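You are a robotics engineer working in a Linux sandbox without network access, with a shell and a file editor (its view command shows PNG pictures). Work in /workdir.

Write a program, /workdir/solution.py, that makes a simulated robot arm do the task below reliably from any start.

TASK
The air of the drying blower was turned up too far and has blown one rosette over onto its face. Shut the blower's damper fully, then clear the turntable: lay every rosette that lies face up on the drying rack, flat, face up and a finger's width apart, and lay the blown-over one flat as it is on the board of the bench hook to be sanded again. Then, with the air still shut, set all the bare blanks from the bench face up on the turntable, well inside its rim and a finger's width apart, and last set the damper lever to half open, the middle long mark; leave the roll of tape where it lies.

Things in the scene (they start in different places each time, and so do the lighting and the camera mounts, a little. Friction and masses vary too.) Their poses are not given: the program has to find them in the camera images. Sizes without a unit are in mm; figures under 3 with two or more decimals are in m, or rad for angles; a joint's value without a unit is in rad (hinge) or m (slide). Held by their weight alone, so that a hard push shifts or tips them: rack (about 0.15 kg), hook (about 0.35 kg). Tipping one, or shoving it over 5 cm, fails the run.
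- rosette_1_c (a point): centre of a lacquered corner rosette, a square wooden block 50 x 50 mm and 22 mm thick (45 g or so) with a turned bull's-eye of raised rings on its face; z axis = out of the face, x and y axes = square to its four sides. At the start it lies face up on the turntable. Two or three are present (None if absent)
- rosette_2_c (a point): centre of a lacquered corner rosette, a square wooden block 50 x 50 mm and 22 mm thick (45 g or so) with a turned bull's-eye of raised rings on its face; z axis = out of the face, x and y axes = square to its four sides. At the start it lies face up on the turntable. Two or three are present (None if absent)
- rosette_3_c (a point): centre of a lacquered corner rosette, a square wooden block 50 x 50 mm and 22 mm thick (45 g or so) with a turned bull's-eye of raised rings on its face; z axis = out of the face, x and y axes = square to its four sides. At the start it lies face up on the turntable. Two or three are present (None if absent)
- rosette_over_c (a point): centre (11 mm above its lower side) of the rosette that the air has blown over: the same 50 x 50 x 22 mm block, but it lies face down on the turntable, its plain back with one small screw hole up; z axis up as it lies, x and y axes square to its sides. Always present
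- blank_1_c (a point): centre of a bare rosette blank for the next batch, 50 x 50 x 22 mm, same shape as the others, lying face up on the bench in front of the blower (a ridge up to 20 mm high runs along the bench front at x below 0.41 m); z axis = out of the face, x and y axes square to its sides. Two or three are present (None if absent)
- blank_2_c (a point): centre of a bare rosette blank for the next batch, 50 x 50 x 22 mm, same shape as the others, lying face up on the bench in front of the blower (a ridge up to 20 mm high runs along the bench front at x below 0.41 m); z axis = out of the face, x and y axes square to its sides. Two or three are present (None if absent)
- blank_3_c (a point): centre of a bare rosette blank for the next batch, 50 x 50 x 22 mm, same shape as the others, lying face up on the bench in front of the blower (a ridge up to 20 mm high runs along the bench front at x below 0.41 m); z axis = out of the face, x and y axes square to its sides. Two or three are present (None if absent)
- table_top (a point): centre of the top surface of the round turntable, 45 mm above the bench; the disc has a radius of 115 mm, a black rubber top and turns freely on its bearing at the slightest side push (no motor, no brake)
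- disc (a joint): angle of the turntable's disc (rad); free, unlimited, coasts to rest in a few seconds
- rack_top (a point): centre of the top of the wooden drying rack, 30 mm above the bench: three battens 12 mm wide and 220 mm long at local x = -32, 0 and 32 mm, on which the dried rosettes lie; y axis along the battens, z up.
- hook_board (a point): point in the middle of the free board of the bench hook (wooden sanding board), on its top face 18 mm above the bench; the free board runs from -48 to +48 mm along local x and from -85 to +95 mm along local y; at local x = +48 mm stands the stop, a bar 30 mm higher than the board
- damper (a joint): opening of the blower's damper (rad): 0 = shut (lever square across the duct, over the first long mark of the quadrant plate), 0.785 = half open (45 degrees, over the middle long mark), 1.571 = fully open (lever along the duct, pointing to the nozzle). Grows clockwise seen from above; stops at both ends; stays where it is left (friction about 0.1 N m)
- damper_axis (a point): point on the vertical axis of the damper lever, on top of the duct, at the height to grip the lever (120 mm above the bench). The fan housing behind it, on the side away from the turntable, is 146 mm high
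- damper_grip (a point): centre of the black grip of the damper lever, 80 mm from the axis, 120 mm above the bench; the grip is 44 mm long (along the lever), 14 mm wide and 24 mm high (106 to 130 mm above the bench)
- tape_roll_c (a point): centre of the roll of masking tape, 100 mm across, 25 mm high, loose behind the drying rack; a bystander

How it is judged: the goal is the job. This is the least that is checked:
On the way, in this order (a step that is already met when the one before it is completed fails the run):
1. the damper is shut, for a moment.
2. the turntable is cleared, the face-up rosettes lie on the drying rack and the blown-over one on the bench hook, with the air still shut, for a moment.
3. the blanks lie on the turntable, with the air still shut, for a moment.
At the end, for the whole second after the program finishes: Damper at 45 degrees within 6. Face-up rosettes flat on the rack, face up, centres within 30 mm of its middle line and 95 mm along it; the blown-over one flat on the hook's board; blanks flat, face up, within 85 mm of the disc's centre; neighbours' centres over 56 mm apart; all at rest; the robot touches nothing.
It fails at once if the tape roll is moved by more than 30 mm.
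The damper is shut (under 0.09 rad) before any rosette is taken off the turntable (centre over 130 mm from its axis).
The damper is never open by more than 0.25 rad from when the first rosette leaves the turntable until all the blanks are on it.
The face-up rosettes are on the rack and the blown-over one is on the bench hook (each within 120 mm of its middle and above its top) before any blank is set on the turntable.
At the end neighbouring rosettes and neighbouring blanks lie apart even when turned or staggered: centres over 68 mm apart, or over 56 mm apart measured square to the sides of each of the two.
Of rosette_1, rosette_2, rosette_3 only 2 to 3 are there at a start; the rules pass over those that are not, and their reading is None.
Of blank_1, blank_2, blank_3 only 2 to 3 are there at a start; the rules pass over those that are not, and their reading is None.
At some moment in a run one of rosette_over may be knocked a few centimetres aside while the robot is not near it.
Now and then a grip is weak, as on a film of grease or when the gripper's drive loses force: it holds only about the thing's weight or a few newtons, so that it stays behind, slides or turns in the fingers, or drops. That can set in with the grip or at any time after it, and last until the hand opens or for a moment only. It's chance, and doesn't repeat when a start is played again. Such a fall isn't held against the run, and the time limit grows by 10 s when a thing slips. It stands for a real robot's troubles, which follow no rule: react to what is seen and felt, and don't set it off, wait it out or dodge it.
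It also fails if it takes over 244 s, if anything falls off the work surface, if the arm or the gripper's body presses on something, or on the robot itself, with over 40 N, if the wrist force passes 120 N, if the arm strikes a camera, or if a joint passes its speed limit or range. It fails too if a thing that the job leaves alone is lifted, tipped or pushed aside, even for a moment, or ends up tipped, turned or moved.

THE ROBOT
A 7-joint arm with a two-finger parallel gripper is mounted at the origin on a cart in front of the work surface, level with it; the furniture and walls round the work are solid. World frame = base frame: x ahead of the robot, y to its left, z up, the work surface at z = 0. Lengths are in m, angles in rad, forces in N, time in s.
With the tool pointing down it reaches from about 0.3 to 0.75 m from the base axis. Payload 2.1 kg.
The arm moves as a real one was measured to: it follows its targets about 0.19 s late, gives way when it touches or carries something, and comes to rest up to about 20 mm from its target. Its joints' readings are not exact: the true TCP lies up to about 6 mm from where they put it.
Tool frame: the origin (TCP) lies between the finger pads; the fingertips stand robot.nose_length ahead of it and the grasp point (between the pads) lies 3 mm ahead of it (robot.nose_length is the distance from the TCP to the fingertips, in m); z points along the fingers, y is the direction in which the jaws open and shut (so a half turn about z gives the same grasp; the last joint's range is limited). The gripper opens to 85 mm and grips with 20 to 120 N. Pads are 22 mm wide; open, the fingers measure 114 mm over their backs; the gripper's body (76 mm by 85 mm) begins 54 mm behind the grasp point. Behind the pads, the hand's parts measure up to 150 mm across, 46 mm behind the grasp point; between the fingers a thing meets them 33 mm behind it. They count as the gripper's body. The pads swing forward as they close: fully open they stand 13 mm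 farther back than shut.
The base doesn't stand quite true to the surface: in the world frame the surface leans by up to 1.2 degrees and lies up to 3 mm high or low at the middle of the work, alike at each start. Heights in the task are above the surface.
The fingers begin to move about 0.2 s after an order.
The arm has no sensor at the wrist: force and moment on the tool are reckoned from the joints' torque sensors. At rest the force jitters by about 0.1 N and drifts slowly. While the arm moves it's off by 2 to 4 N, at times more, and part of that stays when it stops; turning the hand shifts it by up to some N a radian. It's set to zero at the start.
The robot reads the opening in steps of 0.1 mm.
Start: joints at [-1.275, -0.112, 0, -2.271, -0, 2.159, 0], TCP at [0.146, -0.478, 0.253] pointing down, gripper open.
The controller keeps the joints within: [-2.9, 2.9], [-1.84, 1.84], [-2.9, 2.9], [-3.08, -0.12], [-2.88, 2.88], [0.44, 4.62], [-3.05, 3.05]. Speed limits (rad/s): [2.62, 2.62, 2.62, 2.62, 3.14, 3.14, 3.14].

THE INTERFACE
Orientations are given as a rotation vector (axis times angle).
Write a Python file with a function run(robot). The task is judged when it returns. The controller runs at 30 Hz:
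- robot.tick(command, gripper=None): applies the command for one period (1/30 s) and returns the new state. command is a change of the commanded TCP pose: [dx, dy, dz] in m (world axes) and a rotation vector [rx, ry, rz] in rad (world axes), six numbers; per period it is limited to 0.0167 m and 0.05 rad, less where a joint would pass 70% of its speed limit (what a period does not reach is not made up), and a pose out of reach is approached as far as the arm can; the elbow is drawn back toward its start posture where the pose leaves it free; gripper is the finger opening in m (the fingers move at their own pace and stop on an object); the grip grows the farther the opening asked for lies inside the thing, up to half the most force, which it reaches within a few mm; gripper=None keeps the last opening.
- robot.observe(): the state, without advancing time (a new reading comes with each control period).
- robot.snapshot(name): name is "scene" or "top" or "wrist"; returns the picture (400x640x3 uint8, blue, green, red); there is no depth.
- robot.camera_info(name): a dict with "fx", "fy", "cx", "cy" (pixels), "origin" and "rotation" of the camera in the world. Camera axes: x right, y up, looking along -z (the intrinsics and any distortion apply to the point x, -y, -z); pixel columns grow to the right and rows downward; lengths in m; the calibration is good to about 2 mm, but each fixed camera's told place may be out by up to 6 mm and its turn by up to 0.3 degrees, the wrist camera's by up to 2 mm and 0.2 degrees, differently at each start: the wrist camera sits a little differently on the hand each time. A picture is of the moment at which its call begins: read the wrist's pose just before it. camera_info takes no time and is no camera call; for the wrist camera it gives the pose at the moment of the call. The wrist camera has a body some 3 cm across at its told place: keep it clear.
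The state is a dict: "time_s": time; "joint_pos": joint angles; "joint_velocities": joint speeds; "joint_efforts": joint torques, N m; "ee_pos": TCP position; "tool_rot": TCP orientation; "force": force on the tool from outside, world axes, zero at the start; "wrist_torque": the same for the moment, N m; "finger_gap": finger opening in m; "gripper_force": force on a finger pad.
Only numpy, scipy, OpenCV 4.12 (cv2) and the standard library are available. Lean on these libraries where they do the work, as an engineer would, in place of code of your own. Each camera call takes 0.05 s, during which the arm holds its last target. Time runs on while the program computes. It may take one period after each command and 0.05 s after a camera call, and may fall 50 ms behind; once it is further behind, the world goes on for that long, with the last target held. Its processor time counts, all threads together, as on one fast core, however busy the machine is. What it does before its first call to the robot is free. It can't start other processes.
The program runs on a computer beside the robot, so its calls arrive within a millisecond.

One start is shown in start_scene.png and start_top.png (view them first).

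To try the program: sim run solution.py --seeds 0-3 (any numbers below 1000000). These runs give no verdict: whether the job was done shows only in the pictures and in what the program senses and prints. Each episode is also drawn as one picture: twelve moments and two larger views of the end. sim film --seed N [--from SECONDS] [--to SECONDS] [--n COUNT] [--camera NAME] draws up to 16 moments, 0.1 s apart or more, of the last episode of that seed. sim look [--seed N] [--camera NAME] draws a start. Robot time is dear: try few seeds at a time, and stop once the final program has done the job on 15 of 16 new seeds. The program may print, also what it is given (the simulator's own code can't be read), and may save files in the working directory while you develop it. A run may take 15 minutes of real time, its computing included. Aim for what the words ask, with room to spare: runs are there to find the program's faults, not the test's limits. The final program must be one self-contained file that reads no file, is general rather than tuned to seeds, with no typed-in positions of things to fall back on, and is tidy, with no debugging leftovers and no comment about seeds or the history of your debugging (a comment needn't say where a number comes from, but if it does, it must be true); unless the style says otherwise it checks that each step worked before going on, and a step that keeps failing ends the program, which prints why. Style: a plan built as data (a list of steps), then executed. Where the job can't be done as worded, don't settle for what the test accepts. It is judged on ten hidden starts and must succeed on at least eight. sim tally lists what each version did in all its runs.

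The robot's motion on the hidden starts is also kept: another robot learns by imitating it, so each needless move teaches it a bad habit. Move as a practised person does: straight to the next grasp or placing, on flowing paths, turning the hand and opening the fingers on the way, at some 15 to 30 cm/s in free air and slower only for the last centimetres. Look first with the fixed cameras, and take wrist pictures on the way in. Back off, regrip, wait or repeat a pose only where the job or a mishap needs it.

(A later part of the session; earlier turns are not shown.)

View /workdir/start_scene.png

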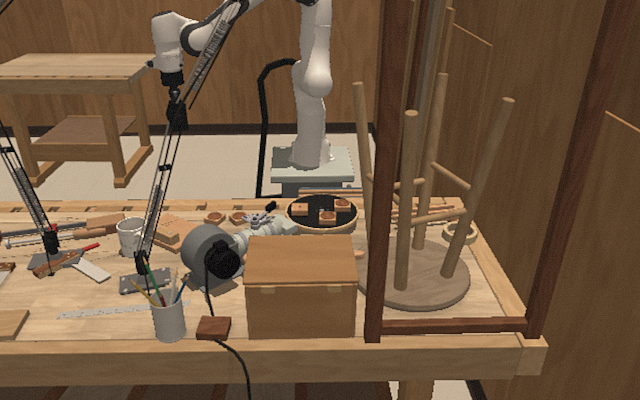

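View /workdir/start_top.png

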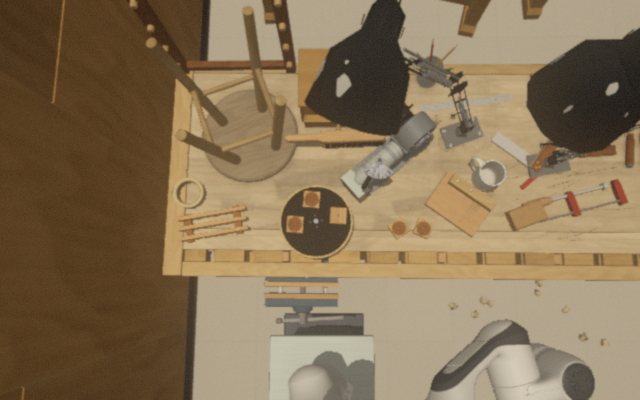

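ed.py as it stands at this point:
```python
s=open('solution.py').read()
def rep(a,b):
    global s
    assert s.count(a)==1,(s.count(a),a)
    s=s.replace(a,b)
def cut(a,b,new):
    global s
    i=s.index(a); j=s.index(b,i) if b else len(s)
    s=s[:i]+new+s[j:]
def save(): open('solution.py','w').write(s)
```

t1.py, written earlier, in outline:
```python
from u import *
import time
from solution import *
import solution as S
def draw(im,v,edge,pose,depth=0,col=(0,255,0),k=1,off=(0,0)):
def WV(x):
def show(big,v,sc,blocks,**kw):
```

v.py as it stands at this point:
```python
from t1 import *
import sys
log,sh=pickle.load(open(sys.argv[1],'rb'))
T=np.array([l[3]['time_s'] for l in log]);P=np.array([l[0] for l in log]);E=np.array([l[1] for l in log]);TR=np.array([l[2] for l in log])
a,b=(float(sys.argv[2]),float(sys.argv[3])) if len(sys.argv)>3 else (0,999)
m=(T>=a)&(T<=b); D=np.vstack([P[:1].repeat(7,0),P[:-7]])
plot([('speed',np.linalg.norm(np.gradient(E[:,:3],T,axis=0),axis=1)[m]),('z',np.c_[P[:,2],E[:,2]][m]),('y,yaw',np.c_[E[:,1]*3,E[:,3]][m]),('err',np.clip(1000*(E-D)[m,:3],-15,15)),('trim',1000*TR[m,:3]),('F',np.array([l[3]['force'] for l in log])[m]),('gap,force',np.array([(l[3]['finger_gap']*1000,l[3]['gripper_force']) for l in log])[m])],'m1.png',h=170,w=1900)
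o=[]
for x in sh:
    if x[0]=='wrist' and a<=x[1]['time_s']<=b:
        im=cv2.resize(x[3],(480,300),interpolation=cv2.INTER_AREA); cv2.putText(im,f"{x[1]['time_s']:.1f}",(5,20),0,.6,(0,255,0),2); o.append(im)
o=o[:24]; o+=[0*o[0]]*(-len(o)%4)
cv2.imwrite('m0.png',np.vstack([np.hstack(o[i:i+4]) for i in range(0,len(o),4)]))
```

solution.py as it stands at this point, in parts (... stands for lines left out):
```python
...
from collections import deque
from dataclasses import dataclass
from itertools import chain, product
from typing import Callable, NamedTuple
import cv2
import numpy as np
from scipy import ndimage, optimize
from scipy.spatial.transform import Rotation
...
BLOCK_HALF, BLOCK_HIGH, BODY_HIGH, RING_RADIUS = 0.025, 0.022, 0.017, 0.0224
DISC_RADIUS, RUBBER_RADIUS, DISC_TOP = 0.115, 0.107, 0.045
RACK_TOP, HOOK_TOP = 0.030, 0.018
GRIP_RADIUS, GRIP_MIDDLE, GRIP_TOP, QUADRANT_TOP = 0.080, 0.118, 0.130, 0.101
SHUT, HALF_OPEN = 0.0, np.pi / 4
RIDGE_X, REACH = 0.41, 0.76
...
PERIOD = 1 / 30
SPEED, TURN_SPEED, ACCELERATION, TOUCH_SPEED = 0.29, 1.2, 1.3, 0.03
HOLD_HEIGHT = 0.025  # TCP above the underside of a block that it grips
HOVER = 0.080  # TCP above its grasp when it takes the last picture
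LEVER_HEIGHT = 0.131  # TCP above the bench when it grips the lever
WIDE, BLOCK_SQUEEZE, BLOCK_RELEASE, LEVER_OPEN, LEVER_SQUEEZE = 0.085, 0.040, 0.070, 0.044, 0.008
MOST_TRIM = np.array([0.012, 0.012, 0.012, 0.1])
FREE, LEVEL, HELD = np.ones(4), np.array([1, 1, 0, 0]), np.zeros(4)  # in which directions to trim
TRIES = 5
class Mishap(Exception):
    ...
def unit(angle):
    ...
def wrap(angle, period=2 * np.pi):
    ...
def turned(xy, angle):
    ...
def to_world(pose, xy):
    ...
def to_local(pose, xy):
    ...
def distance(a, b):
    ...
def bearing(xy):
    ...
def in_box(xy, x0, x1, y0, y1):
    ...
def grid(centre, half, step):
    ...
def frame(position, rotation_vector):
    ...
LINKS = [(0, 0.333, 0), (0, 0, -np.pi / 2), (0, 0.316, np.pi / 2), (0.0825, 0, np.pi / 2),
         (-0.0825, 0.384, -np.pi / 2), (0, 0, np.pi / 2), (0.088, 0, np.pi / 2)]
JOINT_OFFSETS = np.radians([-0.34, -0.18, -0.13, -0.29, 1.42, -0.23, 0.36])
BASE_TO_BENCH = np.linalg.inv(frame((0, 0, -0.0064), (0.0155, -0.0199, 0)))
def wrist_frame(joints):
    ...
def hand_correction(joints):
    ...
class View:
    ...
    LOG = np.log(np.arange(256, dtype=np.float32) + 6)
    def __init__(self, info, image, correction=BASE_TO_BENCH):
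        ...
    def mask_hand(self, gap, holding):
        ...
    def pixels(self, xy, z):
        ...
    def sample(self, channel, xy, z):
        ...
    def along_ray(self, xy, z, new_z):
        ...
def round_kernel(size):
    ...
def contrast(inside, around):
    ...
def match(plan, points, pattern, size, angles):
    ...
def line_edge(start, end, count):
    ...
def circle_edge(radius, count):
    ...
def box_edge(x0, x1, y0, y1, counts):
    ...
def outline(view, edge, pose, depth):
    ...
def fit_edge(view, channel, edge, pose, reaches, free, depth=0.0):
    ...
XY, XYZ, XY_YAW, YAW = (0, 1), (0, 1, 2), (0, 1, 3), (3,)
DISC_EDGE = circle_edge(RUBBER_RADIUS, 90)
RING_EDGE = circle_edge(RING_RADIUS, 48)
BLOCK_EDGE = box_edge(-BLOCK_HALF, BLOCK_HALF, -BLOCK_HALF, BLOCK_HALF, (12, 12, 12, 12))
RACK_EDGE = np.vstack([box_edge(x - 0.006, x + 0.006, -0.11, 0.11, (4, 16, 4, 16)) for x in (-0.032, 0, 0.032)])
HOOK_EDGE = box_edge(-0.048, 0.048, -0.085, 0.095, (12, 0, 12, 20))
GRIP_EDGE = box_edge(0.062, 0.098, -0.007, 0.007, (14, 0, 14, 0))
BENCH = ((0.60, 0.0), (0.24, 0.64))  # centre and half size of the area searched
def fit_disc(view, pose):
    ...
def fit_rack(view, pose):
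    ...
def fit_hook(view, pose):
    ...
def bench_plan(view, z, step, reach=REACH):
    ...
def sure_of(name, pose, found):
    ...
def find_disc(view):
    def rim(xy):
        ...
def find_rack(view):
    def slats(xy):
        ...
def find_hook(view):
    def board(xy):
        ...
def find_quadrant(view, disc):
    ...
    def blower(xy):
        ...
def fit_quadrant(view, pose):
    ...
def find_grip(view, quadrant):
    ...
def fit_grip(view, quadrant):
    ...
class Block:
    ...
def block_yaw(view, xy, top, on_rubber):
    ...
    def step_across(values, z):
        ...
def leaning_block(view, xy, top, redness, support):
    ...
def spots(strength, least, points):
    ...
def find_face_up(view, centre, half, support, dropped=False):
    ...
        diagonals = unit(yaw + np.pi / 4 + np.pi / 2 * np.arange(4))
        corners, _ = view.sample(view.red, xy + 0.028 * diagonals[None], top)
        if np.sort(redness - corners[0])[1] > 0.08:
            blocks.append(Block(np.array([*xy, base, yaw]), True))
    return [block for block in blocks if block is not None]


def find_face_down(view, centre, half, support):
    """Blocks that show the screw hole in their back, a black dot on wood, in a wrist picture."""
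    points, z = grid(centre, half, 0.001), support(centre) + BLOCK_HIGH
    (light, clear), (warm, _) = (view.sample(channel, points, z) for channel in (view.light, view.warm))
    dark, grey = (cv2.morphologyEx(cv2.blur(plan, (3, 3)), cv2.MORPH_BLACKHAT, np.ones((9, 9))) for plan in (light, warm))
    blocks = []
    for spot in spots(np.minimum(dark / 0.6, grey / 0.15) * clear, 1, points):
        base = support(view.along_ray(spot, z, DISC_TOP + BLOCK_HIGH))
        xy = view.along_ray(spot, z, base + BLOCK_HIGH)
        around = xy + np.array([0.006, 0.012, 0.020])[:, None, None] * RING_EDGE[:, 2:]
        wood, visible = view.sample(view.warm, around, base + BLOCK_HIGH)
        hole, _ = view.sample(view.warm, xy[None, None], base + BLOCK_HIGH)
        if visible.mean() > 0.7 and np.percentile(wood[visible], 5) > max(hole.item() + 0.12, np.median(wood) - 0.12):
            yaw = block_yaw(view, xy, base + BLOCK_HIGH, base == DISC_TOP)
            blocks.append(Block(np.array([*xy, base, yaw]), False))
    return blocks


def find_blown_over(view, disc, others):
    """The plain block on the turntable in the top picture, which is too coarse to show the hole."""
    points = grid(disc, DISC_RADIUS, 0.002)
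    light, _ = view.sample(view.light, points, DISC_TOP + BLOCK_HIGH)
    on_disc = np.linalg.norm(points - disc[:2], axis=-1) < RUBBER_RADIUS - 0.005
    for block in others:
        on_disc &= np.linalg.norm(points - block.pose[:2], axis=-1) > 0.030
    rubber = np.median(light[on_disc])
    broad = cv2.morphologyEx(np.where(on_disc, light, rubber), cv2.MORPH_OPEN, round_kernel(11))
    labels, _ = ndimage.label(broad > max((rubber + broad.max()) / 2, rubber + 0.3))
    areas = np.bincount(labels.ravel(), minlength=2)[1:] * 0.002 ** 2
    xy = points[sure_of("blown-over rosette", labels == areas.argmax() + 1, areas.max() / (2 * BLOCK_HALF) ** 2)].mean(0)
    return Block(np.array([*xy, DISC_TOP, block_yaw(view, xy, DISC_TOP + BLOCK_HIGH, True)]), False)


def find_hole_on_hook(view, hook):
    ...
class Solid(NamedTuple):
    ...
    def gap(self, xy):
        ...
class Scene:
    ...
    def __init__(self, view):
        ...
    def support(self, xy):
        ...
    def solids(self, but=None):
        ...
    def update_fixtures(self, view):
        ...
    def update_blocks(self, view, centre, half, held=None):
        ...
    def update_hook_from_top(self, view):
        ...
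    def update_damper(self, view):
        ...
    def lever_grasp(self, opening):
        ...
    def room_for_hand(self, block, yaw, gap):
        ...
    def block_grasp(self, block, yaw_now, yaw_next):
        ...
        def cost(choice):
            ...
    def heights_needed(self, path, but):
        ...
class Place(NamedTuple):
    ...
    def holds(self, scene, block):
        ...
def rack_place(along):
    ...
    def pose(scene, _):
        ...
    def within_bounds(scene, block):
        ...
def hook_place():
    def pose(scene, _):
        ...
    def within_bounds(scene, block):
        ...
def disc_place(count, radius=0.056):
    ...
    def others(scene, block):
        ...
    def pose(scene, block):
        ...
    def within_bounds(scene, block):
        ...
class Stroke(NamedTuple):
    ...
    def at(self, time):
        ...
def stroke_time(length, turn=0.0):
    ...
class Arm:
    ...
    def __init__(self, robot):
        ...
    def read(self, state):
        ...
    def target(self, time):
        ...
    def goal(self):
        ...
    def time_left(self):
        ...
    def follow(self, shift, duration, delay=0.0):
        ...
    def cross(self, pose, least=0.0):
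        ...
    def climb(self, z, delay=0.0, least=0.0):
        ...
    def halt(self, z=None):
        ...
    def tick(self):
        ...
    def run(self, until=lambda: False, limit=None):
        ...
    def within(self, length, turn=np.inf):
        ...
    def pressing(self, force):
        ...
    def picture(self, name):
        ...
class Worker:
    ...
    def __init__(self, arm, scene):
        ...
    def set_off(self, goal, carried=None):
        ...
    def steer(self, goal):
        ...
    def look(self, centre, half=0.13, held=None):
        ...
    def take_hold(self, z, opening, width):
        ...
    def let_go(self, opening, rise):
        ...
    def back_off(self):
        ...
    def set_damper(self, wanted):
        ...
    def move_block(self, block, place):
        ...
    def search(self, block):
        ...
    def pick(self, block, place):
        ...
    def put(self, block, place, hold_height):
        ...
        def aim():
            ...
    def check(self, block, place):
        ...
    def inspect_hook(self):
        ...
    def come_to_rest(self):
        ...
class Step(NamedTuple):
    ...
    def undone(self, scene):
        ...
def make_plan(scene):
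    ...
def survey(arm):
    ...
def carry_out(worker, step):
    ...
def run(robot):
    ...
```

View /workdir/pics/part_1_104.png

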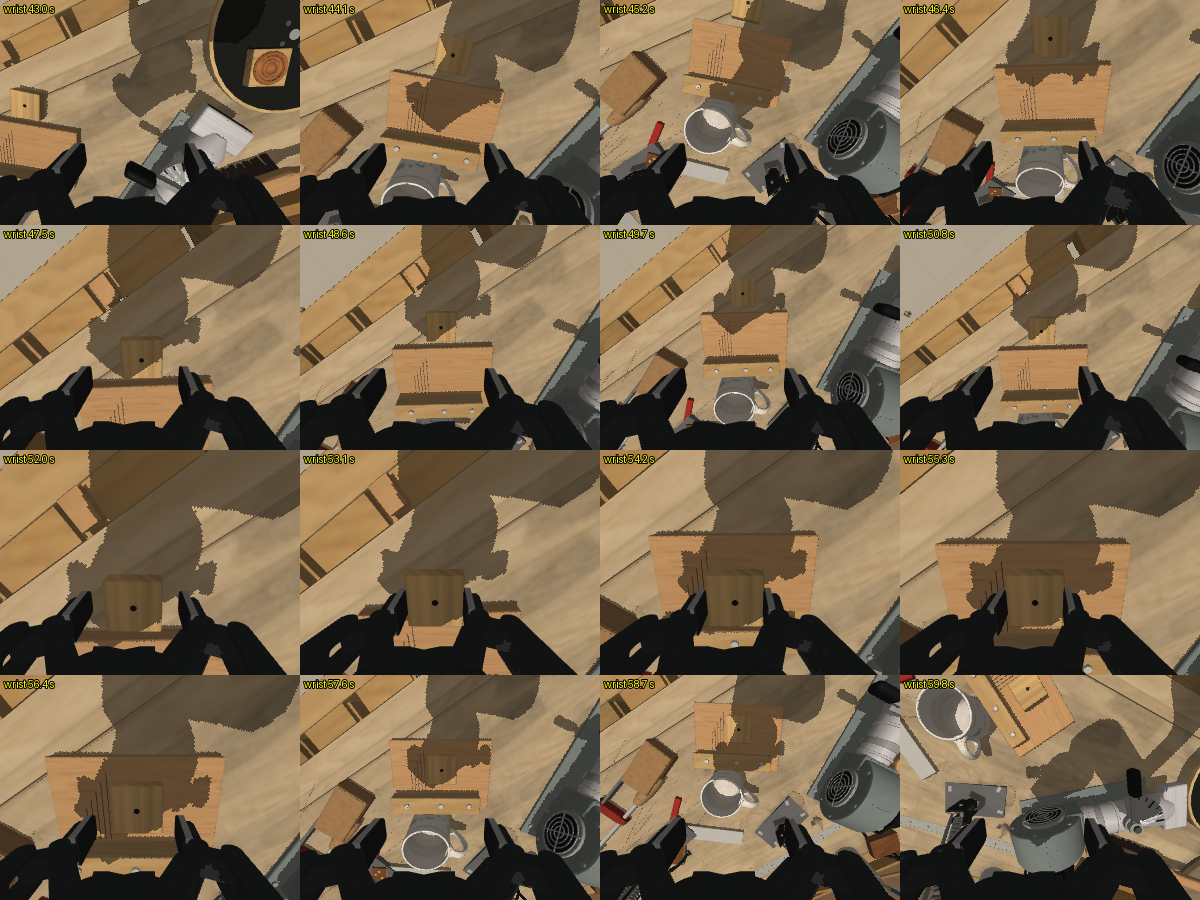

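```bash
cd /workdir; python3 - <<'E'
from ed import *
cut('def find_face_down','def find_blown_over','''def find_face_down(view, centre, half, support):
    """The block that shows the screw hole in its back, a black dot on wood, in a wrist picture."""
    points, z = grid(centre, half, 0.001), support(centre) + BLOCK_HIGH
    (light, clear), (warm, _) = (view.sample(channel, points, z) for channel in (view.light, view.warm))
    light, warm = cv2.blur(light, (3, 3)), cv2.blur(warm, (3, 3))
    near, wide = (cv2.circle(np.zeros((2 * r + 1,) * 2, np.uint8), (r, r), r, 1) for r in (6, 14))
    dark = cv2.erode(light, near) - light
    grey = cv2.erode(warm, near) - warm
    wood = (cv2.erode(warm, wide) > 0.08) & (cv2.erode(np.uint8(clear), near) > 0)
    strength = (dark + 2 * grey) * (wood & (dark > 0.15))
    spot = points.reshape(-1, 2)[strength.argmax()]
    i=strength.argmax(); DBG.append((strength.max(),dark.flat[i],grey.flat[i],cv2.erode(warm, wide).flat[i],spot,z))
    if strength.max() < 0.45:
        return []
    spot = points[(strength > 0.6 * strength.max()) & (np.linalg.norm(points - spot, axis=-1) < 0.005)].mean(0)
    base = support(view.along_ray(spot, z, support(spot) + BLOCK_HIGH))
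    xy = view.along_ray(spot, z, base + BLOCK_HIGH)
    return [Block(np.array([*xy, base, block_yaw(view, xy, base + BLOCK_HIGH, base == DISC_TOP)]), False)]


''')
rep("TRIES = 5\n","TRIES = 5\nDBG=[]\n")
save()
E
cat > t10.py <<'E'
from t1 import *
res=[]
for f in sorted(glob.glob('d/run*')):
    log,sh=pickle.load(open(f,'rb')); sc=Scene(View(sh[0][2],sh[0][3]))
    gf=np.array([l[3]['gripper_force'] for l in log]); gp=np.array([l[3]['finger_gap'] for l in log]); g=np.array([l[4] for l in log])
    w=(g==.04)&(gp<.052)&(gp>.046)&(gf<40); print(f[-11:],'weak ticks',(np.convolve(w,np.ones(3),'same')==3).sum(),end='; ')
    for x in sh:
        if x[0]=='wrist' and not x[4]:
            v=WV(x); t=time.process_time(); r=find_face_down(v,x[1]['ee_pos'],.13,sc.support); dt=time.process_time()-t
            s,d,g,wd,spot,z=DBG[-1]
            c=cv2.remap(x[3],*v.pixels(grid(spot,.035,.0007),z),cv2.INTER_LINEAR)[:100,:100].copy()
            if r:
                for p in to_world(r[0].pose,BLOCK_EDGE[::4,:2]): q=(v.along_ray(p,r[0].pose[2]+.022,z)-spot+.035)/.0007; cv2.circle(c,(int(q[1]),int(q[0])),1,(255,0,0),-1)
            cv2.putText(c,f'{s:.2f} {g:.2f}',(2,12),0,.42,(0,255,0)); res.append((s,c))
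res.sort(key=lambda r:-r[0]); print(dt,len(res))
o=[c for s,c in res if s>.15]; print(len(o)); o=o[-19*13:]; o+=[0*o[0]]*(-len(o)%19)
cv2.imwrite('m.png',np.vstack([np.hstack(o[i:i+19]) for i in range(0,len(o),19)]))
E
python3 t10.py
```

View /workdir/m.png

```text
4335.31.pkl weak ticks 0; 4354.56.pkl weak ticks 0; 4653.74.pkl weak ticks 0; 4698.50.pkl weak ticks 0; 4720.45.pkl weak ticks 0; 4761.82.pkl weak ticks 0; 5011.60.pkl weak ticks 0; 5038.45.pkl weak ticks 0; 5042.97.pkl weak ticks 0; 5678.31.pkl weak ticks 0; 5709.44.pkl weak ticks 0; 5732.71.pkl weak ticks 0; 5774.30.pkl weak ticks 0; 5864.29.pkl weak ticks 0; 5903.99.pkl weak ticks 0; 5945.94.pkl weak ticks 87; 0.0035412190000023713 410
249
```

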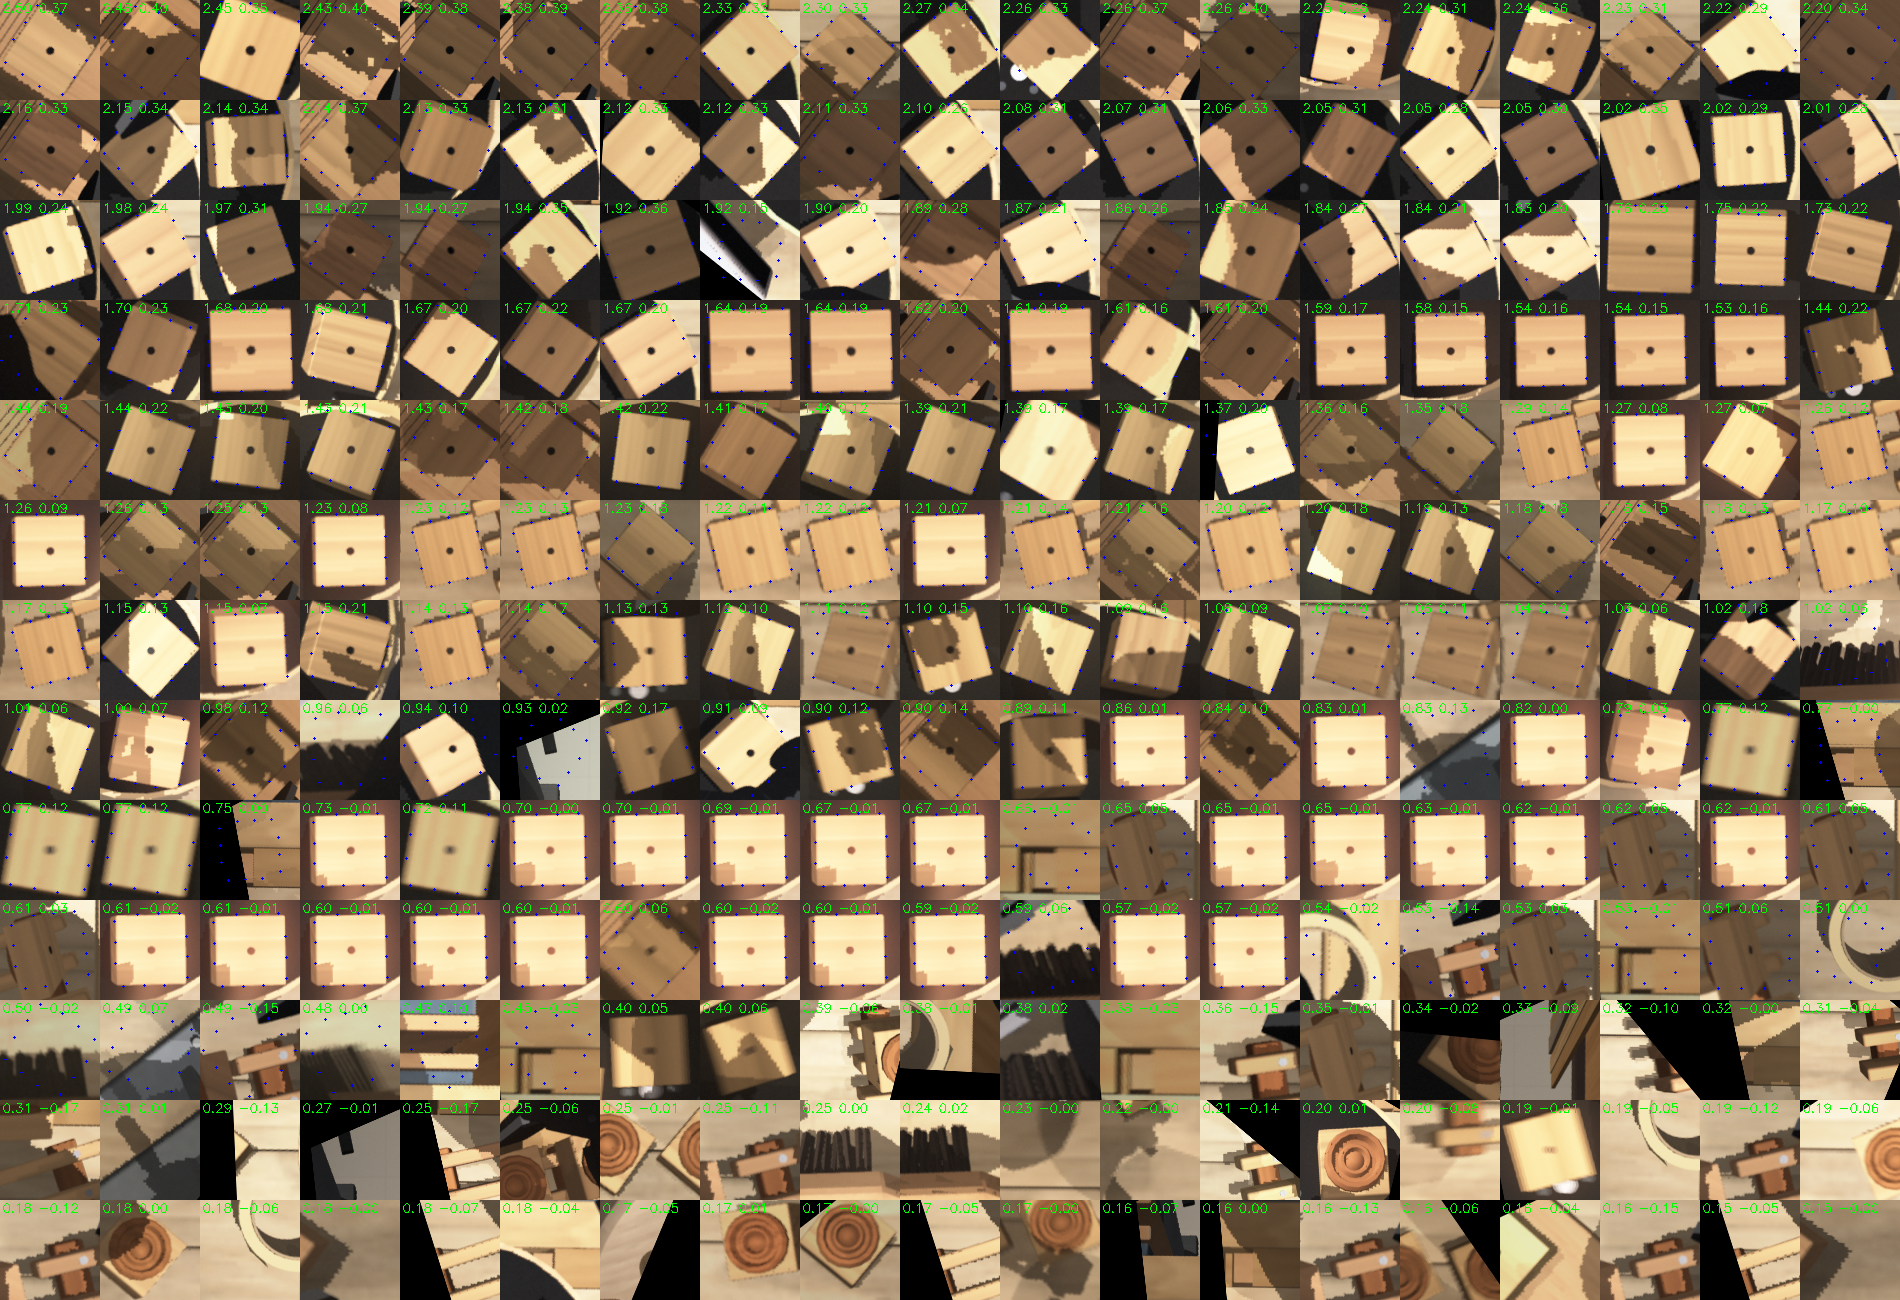

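```bash
cd /workdir; python3 - <<'E'
from ed import *
rep("wood = (cv2.erode(warm, wide) > 0.08) & (cv2.erode(np.uint8(clear), near) > 0)","wood = (cv2.erode(warm, wide, borderValue=0) > 0.08) & (cv2.erode(np.uint8(clear), near) > 0)")
rep("(wood & (dark > 0.15))","(wood & (grey > -0.05))")
rep("strength.max() < 0.45","strength.max() < 0.38")
save()
E
python3 t10.py >/dev/null; python3 -c "
import cv2;a=cv2.imread('m.png');cv2.imwrite('m.png',a[-600:])"; python3 v.py d/run_1799225945.94.pkl
```

View /workdir/m.png

View /workdir/m1.png

```bash
cd /workdir; sed -n '/^# -* moving the arm/,$p' solution.py
```

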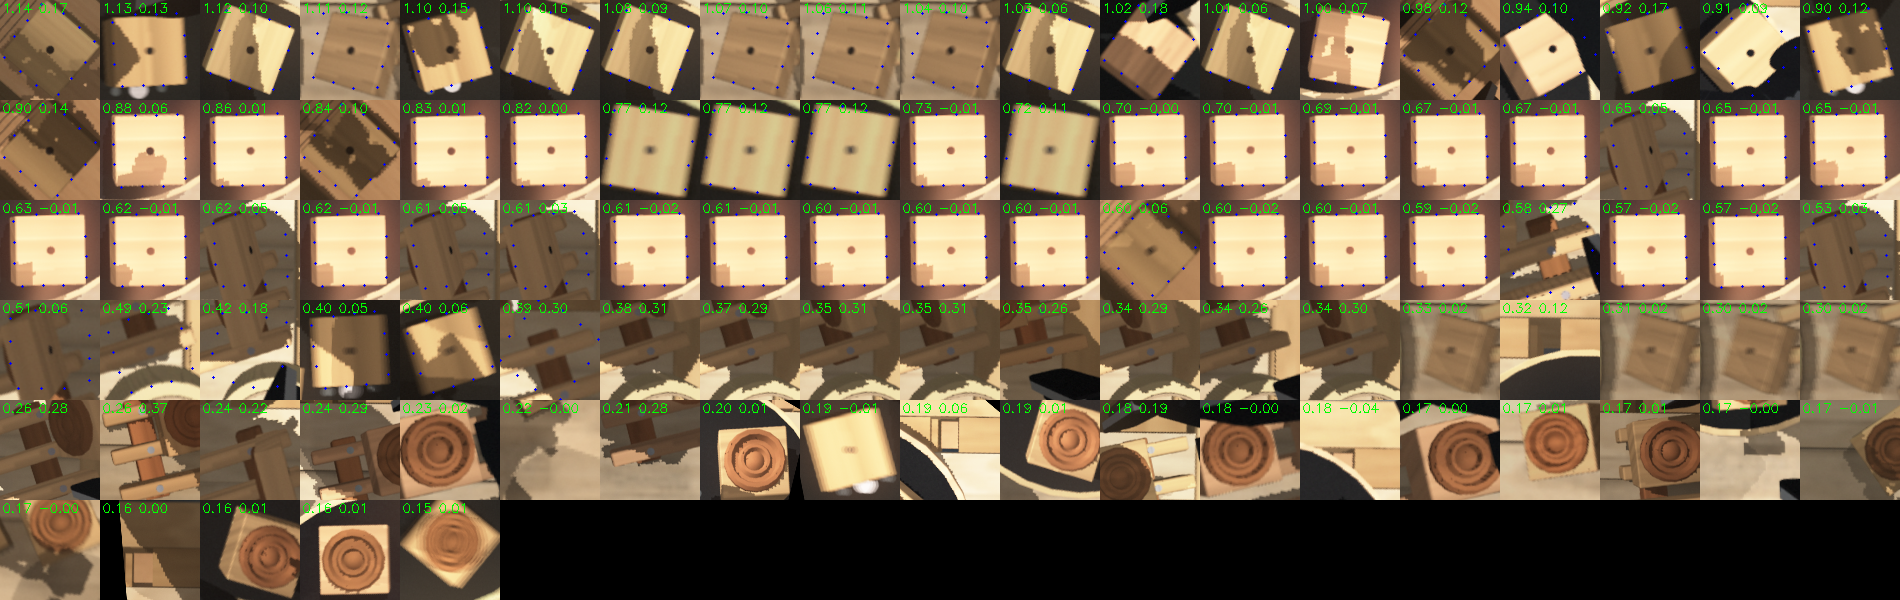

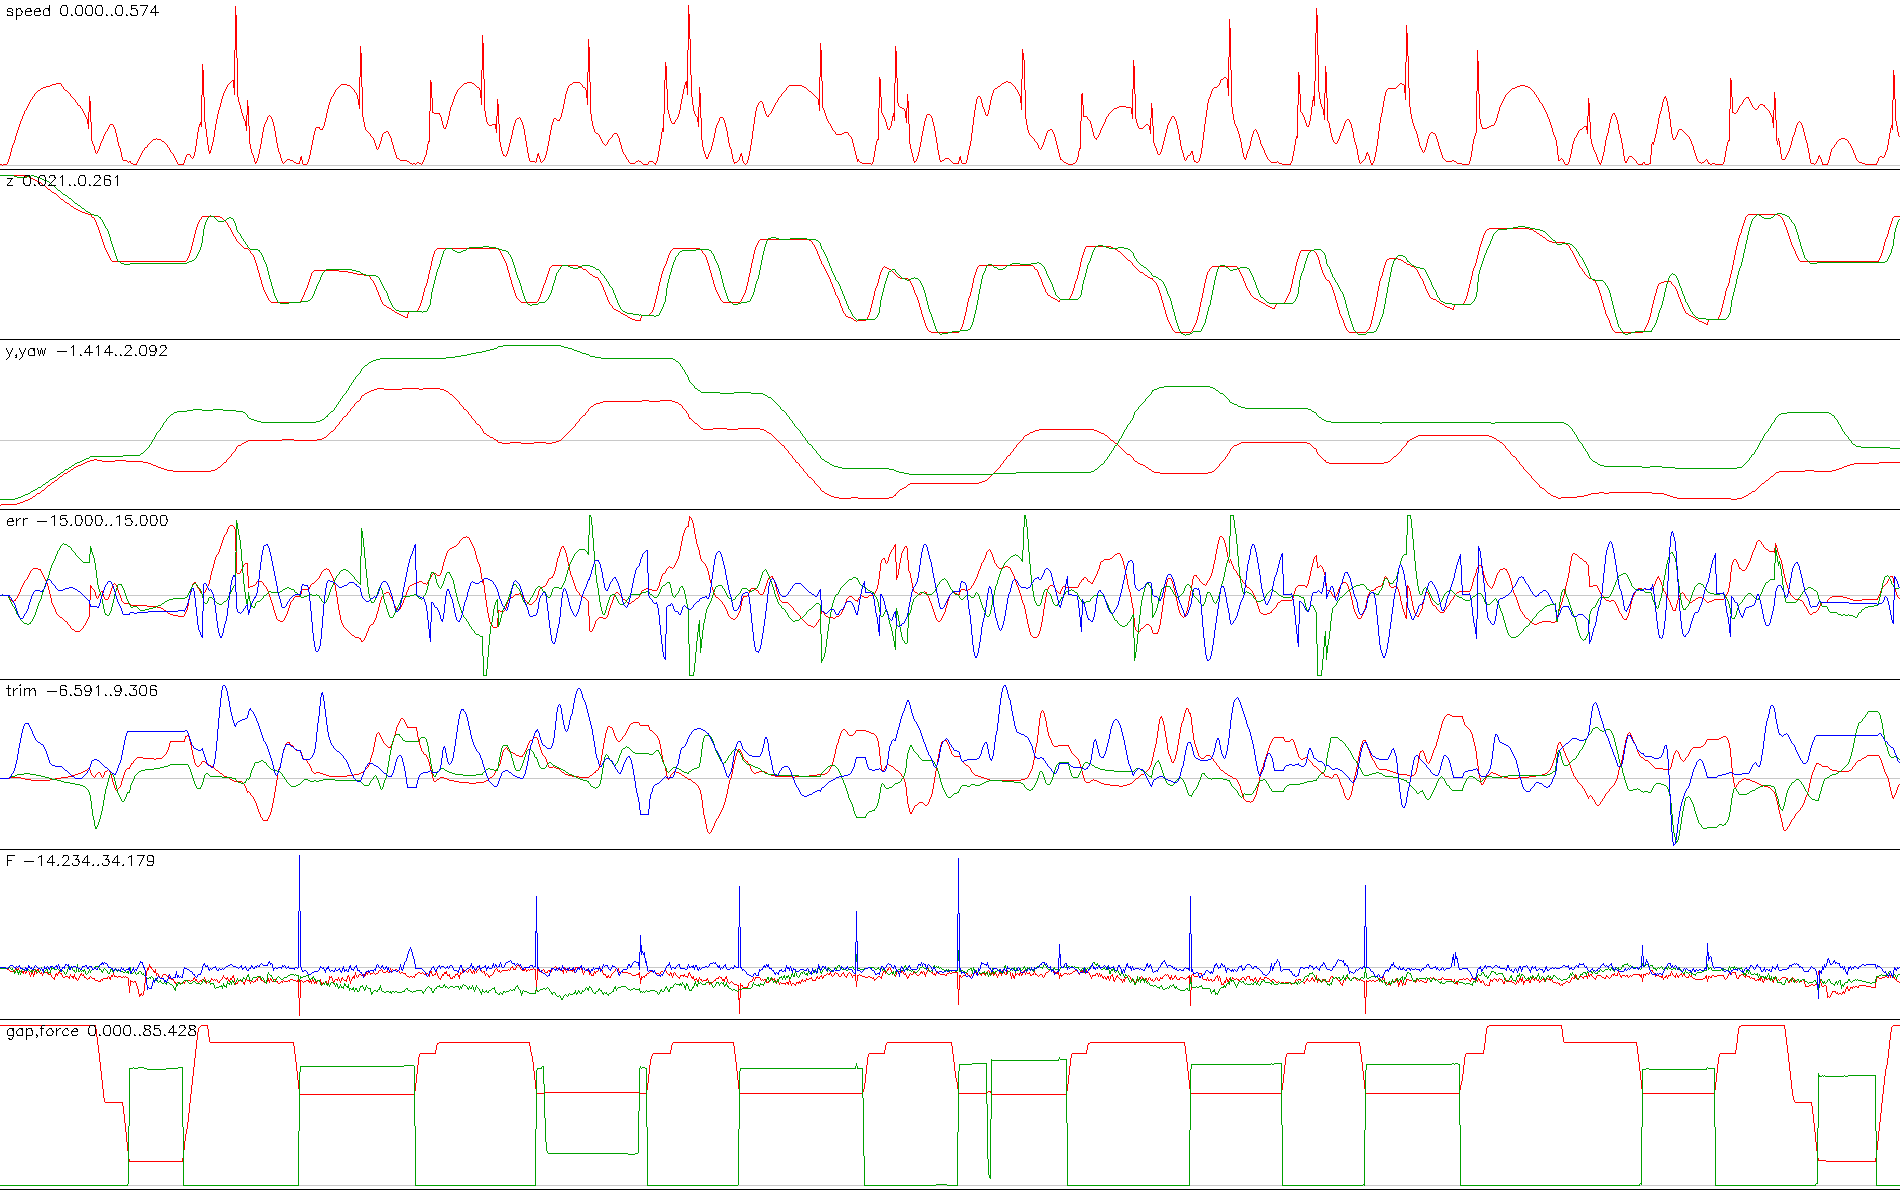

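```text
# ---------------------------------------------------------------- moving the arm

class Stroke(NamedTuple):
    """A smooth displacement, shift(s) for s from 0 to 1. Strokes overlap and add up."""
    shift: Callable
    start: float
    duration: float

    def at(self, time):
        s = min(max((time - self.start) / self.duration, 0.0), 1.0)
        return self.shift(s * s * (3 - 2 * s))


def stroke_time(length, turn=0.0):
    return max(1.5 * length / SPEED, np.sqrt(6 * length / ACCELERATION),
               1.5 * abs(turn) / TURN_SPEED, np.sqrt(abs(turn)), 0.2)


class Arm:
    """Keeps the hand pointing down and leads it along the sum of its strokes."""

    def __init__(self, robot):
        self.robot = robot
        self.read(robot.observe())
        self.sent = frame(self.state["ee_pos"], self.state["tool_rot"])
        self.base, self.strokes, self.clock = self.pose.copy(), [], 0.0
        self.past = deque([self.base.copy()] * 8, maxlen=8)  # the targets that the arm is catching up with
        self.forces = deque([0.0] * 12, maxlen=12)
        self.drift, self.trim, self.free = np.zeros(4), np.zeros(4), FREE
        self.opening, self.holding = WIDE, False

    def read(self, state):
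        self.state, self.gap = state, state["finger_gap"]
        self.correction = hand_correction(state["joint_pos"])
        hand = self.correction @ frame(state["ee_pos"], state["tool_rot"])
        self.pose = np.array([*hand[:3, 3], bearing(hand[:2, 0])])

    def target(self, time):
        return self.base + sum(stroke.at(time) for stroke in self.strokes)

    @property
    def goal(self):
        return self.target(np.inf)

    @property
    def time_left(self):
        return max([0.0] + [stroke.start + stroke.duration - self.clock for stroke in self.strokes])

    def follow(self, shift, duration, delay=0.0):
        self.strokes.append(Stroke(shift, self.clock + delay, duration))

    def cross(self, pose, least=0.0):
        """Start a level stroke to the pose's place and yaw; returns how long it takes."""
        change = (pose - self.goal) * (1, 1, 0, 1)
        duration = max(stroke_time(np.hypot(*change[:2]), change[3]), least)
        self.follow(lambda s: s * change, duration)
        return duration

    def climb(self, z, delay=0.0, least=0.0):
        """Start a stroke up or down to a height; returns how long it takes."""
        change = np.array([0, 0, z - self.goal[2], 0])
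        duration = max(stroke_time(abs(change[2])), least)
        self.follow(lambda s: s * change, duration, delay)
        return duration

    def halt(self, z=None):
        self.base, self.strokes = self.target(self.clock), []
        if z is not None:
            self.base[2] = z

    def tick(self):
        self.clock += PERIOD
        target = self.target(self.clock)
        self.base = self.base + sum(s.at(np.inf) for s in self.strokes if s.start + s.duration <= self.clock)
        self.strokes = [s for s in self.strokes if s.start + s.duration > self.clock]
        self.past.append(target)
        # Take out what sag and friction leave, in the directions that are free and nearly still.
        vx, vy, vz, spin = np.abs(target - self.past[0]) / (7 * PERIOD)
        speed = np.array([np.hypot(vx, vy), np.hypot(vx, vy), vz, 0.1 * spin])
        error = (self.past[0] - self.pose) / (1 + (speed / 0.05) ** 2)
        self.drift += self.free * PERIOD * (2.5 * error - 8 * speed * self.drift)
        self.drift = np.clip(self.drift, -MOST_TRIM, MOST_TRIM)
        self.trim += self.free * 0.4 * (self.drift + 0.6 * error - self.trim)
        # The joints lag unequally, which draws the hand toward the base as it sinks.
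        sinking = (self.past[-2][2] - target[2]) / PERIOD
        x, y, z, yaw = target + self.trim + (*(0.045 * sinking * unit(bearing(target))), 0, 0)
        wanted = np.linalg.solve(self.correction, frame((x, y, z), (*(np.pi * unit(yaw / 2)), 0)))
        move = wanted[:3, 3] - self.sent[:3, 3]
        turn = Rotation.from_matrix(wanted[:3, :3] @ self.sent[:3, :3].T).as_rotvec()
        move, turn = (step * min(1, limit / max(np.linalg.norm(step), 1e-9)) for step, limit in ((move, 0.015), (turn, 0.048)))
        self.sent[:3, 3] += move
        self.sent[:3, :3] = Rotation.from_rotvec(turn).as_matrix() @ self.sent[:3, :3]
        self.read(self.robot.tick(np.r_[move, turn], self.opening))
        self.forces.append(self.state["force"][2])
        if self.holding and self.gap < 0.045:
            raise Mishap("the block slipped from the fingers")

    def run(self, until=lambda: False, limit=None):
        """Move on until the condition is met (True) or the strokes are over and a time has passed."""
        end = self.clock + (self.time_left + 0.8 if limit is None else limit)
        while not until():
            if self.clock >= end:
                return False
            self.tick()
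        return True

    def within(self, length, turn=np.inf):
        return distance(self.pose, self.goal) < length and abs(self.pose[3] - self.goal[3]) < turn

    def pressing(self, force):
        """Whether the upward force on the hand has just risen by this much."""
        return self.forces[-1] - np.median(self.forces) > force

    def picture(self, name):
        self.read(self.robot.observe())
        info, image = self.robot.camera_info(name), self.robot.snapshot(name)
        if name != "wrist":
            return View(info, image)
        view = View(info, image, self.correction)
        view.mask_hand(self.gap, self.holding)
        return view


# ---------------------------------------------------------------- the steps

class Worker:
    """Carries out the steps. Each ends with the hand rising, so that the next flows on from it."""

    def __init__(self, arm, scene):
        self.arm, self.scene = arm, scene

    def set_off(self, goal, carried=None):
        """Start toward a pose: up over what lies between, across, and down again once past it."""
        arm = self.arm
        shares = np.linspace(0, 1, 30)
        path = arm.goal[:2] + (goal[:2] - arm.goal[:2]) * (shares ** 2 * (3 - 2 * shares))[:, None]
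        needed = self.scene.heights_needed(path, carried)
        start, height = arm.target(arm.clock)[2], max(needed.max(), goal[2])
        if height > arm.goal[2]:
            arm.climb(height)
        clear = min(start + max(0.025, 0.35 * (height - start)), max(needed[:12].max(), start)) - 0.001
        arm.run(lambda: arm.past[-1][2] > clear)
        duration = arm.cross(goal)
        arrival = max(goal[2], needed[-1] + 0.003)
        past_it = duration * np.max(shares[needed > arrival], initial=0.2)
        arm.climb(arrival, past_it, duration - past_it)

    def steer(self, goal):
        """Bend the move under way toward a corrected pose."""
        self.arm.cross(goal, self.arm.time_left)

    def look(self, centre, half=0.13, held=None):
        view = self.arm.picture("wrist")
        self.scene.update_fixtures(view)
        self.scene.update_blocks(view, centre, half, held)

    def take_hold(self, z, opening, width):
        """Come down about a thing and close on it; stop short if the fingers land on something."""
        arm = self.arm
        arm.climb(z, least=max(0.75, arm.time_left + 0.35))
        arm.run(lambda: arm.pressing(7) or (arm.time_left == 0 and arm.pose[2] < z + 0.008 and arm.within(0.004)))
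        if arm.pose[2] > z + 0.009:
            raise Mishap("the fingers landed on something")
        arm.opening = opening
        arm.run(lambda: arm.gap < width + 0.008, limit=1.0)
        arm.free = HELD
        firm = arm.run(lambda: arm.state["gripper_force"] > 15 and arm.gap < width + 0.004, limit=0.5)
        arm.free = FREE
        print("grip", np.round(1000 * (arm.pose - arm.goal), 1))
        if not firm or arm.gap < width - 0.005:
            raise Mishap(f"the fingers closed to {1000 * arm.gap:.0f} mm with {arm.state['gripper_force']:.0f} N")

    def let_go(self, opening, rise):
        """Open the fingers and start upward as soon as they are free."""
        arm = self.arm
        free = min(arm.gap + 0.004, opening - 0.002)
        arm.opening, arm.holding, arm.free = max(opening, arm.opening), False, HELD
        arm.run(lambda: arm.gap > free, limit=1.0)
        arm.free = FREE
        arm.climb(arm.pose[2] + rise)

    def back_off(self):
        """After a mishap: stop, let go and rise clear."""
        arm = self.arm
        carrying = arm.holding
        arm.halt()
        self.let_go(max(arm.gap, BLOCK_RELEASE), max(0.16 - arm.pose[2], 0.05 * (not carrying)))

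    # The damper.

    def set_damper(self, wanted):
        arm, scene = self.arm, self.scene
        above = np.array([0, 0, 0.07, 0])
        arm.opening = WIDE
        self.set_off(scene.lever_grasp(scene.opening) + above)
        for near in (0.03, 0.01, 0.003):
            arm.run(lambda: arm.within(near))
            if scene.update_damper(arm.picture("wrist")):
                break
        else:
            raise Mishap("the wrist camera does not show the damper's marks and grip")
        grasp = scene.lever_grasp(scene.opening)
        self.steer(grasp)
        arm.opening = LEVER_OPEN
        arm.run(lambda: arm.within(0.015, 0.15))
        self.take_hold(grasp[2], LEVER_SQUEEZE, 0.014)

        arm.free = LEVEL
        start, end = scene.opening, wanted if wanted > SHUT else np.radians(-2.5)  # shut leans on the stop
        arm.follow(lambda s: scene.lever_grasp(start + s * (end - start)) - grasp,
                   stroke_time(2 * GRIP_RADIUS * abs(end - start), end - start))
        arm.run(lambda: arm.time_left == 0)
        arm.free = LEVEL if wanted > SHUT else HELD
        arm.run(lambda: arm.within(0.001), limit=0.5 if wanted > SHUT else 0.15)
        arm.halt()
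        scene.opening = wanted
        self.let_go(WIDE, above[2])
        for risen in (0.025, 0.064):
            arm.run(lambda: arm.pose[2] > grasp[2] + risen)
            if scene.update_damper(arm.picture("wrist")):
                break
        else:
            raise Mishap("the wrist camera does not show how the damper stands")
        print("damper", np.degrees(scene.opening))
        if abs(scene.opening - wanted) > np.radians(3.5):
            raise Mishap(f"the damper stands at {np.degrees(scene.opening):.0f} degrees")

    # The blocks.

    def move_block(self, block, place):
        if block.lost:
            block.dropped = True
            self.search(block)
            if place.holds(self.scene, block):
                return
        hold_height = self.pick(block, place)
        try:
            self.put(block, place, hold_height)
        except Mishap:
            block.lost = True
            block.pose = np.array([*self.arm.pose[:2], self.scene.support(self.arm.pose), self.arm.pose[3]])
            raise
        self.check(block, place)

    def search(self, block):
        """Look for a lost block from above where it should be, then from higher up and farther on."""
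        arm = self.arm
        for height, ahead in ((0.16, 0.0), (0.24, 0.09), (0.24, -0.05)):
            self.set_off(np.array([*(block.pose[:2] + ahead * unit(arm.goal[3])), height, arm.goal[3]]))
            arm.opening = WIDE
            arm.run(lambda: arm.time_left == 0 and arm.within(0.02))
            self.look(block.pose, height)
            if block.seen:
                return
        raise Mishap("the block is nowhere to be seen lying the right way up")

    def pick(self, block, place):
        """Grip a block; returns how far below the TCP its underside is."""
        arm, scene = self.arm, self.scene
        yaw_next = place.pose(scene, block)[3]
        grasp, gap = scene.block_grasp(block, arm.goal[3], yaw_next)
        self.set_off(grasp + (0, 0, HOVER, 0))
        arm.opening = gap
        for near in (0.11, 0.025, 0.006, 0.004, 0.003, 0.003):
            arm.run(lambda: arm.within(near, 8 * near + 0.05))
            before = block.pose
            self.look(block.pose)
            if block.seen:
                grasp, arm.opening = scene.block_grasp(block, arm.goal[3], arm.goal[3])
                self.steer(grasp)
                if near < 0.05 and distance(before, block.pose) < 0.005:
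                    break
        else:
            block.lost = not block.seen
            raise Mishap("the block does not lie still" if block.seen else "the block is not where it was")
        arm.run(lambda: arm.within(0.015, 0.15))
        self.take_hold(grasp[2], BLOCK_SQUEEZE, 2 * BLOCK_HALF)
        arm.holding, block.dropped, block.leaning = True, False, False
        return arm.pose[2] - block.pose[2]

    def put(self, block, place, hold_height):
        arm, scene = self.arm, self.scene

        def aim():
            pose = place.pose(scene, block) + (0, 0, hold_height, 0)
            pose[3] += np.clip(arm.goal[3] - pose[3], -place.yaw_play, place.yaw_play)
            return pose

        self.set_off(aim() + (0, 0, 0.055, 0), block)
        arm.run(lambda: arm.within(0.08))
        self.look(aim(), held=block)
        goal = aim()
        self.steer(goal)
        arm.run(lambda: arm.within(0.025, 0.25))
        duration = arm.climb(goal[2] + 0.009, least=max(0.6, arm.time_left + 0.35))
        arm.climb(goal[2] - 0.009, 0.7 * duration, 1.5 * 0.018 / TOUCH_SPEED)
        touched = arm.run(lambda: arm.pressing(3 if arm.pose[2] < goal[2] + 0.008 else 6))
        print("touch", touched, np.round(1000 * (arm.pose - goal), 1))
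        arm.halt(arm.pose[2])
        block.pose = np.array([*arm.pose[:2], place.height, arm.pose[3]])
        self.let_go(BLOCK_RELEASE, HOVER)

    def check(self, block, place):
        arm = self.arm
        for risen in (0.012, 0.065):
            arm.run(lambda: arm.pose[2] > block.pose[2] + HOLD_HEIGHT + risen)
            self.look(block.pose)
            if block.seen:
                break
        block.lost = not block.seen
        if not place.holds(self.scene, block):
            raise Mishap(f"the block does not lie right on {place.name}")

    def inspect_hook(self):
        self.scene.update_hook_from_top(self.arm.picture("top"))

    def come_to_rest(self):
        self.arm.run(lambda: self.arm.time_left == 0 and abs(self.arm.pose[2] - self.arm.goal[2]) < 0.004)


# ---------------------------------------------------------------- the plan

class Step(NamedTuple):
    name: str
    action: Callable
    arguments: tuple = ()

    def undone(self, scene):
        """Whether the block that this step laid down has since been seen out of its place."""
        if self.action is not Worker.move_block:
            return False
        block, place = self.arguments
        return not place.holds(scene, block)


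def make_plan(scene):
    rosettes = sorted(scene.rosettes, key=lambda block: distance(block.pose, scene.rack))
    blanks = sorted(scene.blanks, key=lambda block: distance(block.pose, scene.hook))
    slots = sorted(0.076 * (np.arange(len(rosettes)) - (len(rosettes) - 1) / 2),
                   key=lambda along: -distance(to_world(scene.rack, (0, along)), scene.disc))
    return [Step("shut the damper", Worker.set_damper, (SHUT,)),
            *(Step(f"lay rosette {number} on the rack", Worker.move_block, (block, rack_place(along)))
              for number, (block, along) in enumerate(zip(rosettes, slots), 1)),
            Step("lay the blown-over rosette on the bench hook", Worker.move_block, (scene.blown_over, hook_place())),
            *(Step(f"set blank {number} on the turntable", Worker.move_block, (block, disc_place(len(blanks))))
              for number, block in enumerate(blanks, 1)),
            Step("inspect the bench hook", Worker.inspect_hook),
            Step("set the damper half open", Worker.set_damper, (HALF_OPEN,)),
            Step("come to rest", Worker.come_to_rest),
            Step("inspect the bench hook", Worker.inspect_hook)]


def survey(arm):
    for _ in range(TRIES):
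        try:
            return Scene(arm.picture("top"))
        except Mishap as mishap:
            print(f"survey: {mishap}")
    return None


def carry_out(worker, step):
    for _ in range(TRIES):
        try:
            step.action(worker, *step.arguments)
            print(f"{worker.arm.state['time_s']:5.1f} s  done: {step.name}")
            return True
        except Mishap as mishap:
            print(f"{worker.arm.state['time_s']:5.1f} s  {step.name}: {mishap}")
            worker.back_off()
    return False


def run(robot):
    arm = Arm(robot)
    scene = survey(arm)
    if scene is None:
        print("Stopped: the layout could not be made out.")
        return
    worker = Worker(arm, scene)
    plan = make_plan(scene)
    for index, step in enumerate(plan):
        mending = (earlier for earlier in plan[:index] if earlier.undone(scene))
        for task in chain([step], mending):
            if not carry_out(worker, task):
                worker.come_to_rest()
                print(f"Stopped: could not {task.name} in {TRIES} tries.")
                return
    worker.come_to_rest()
```

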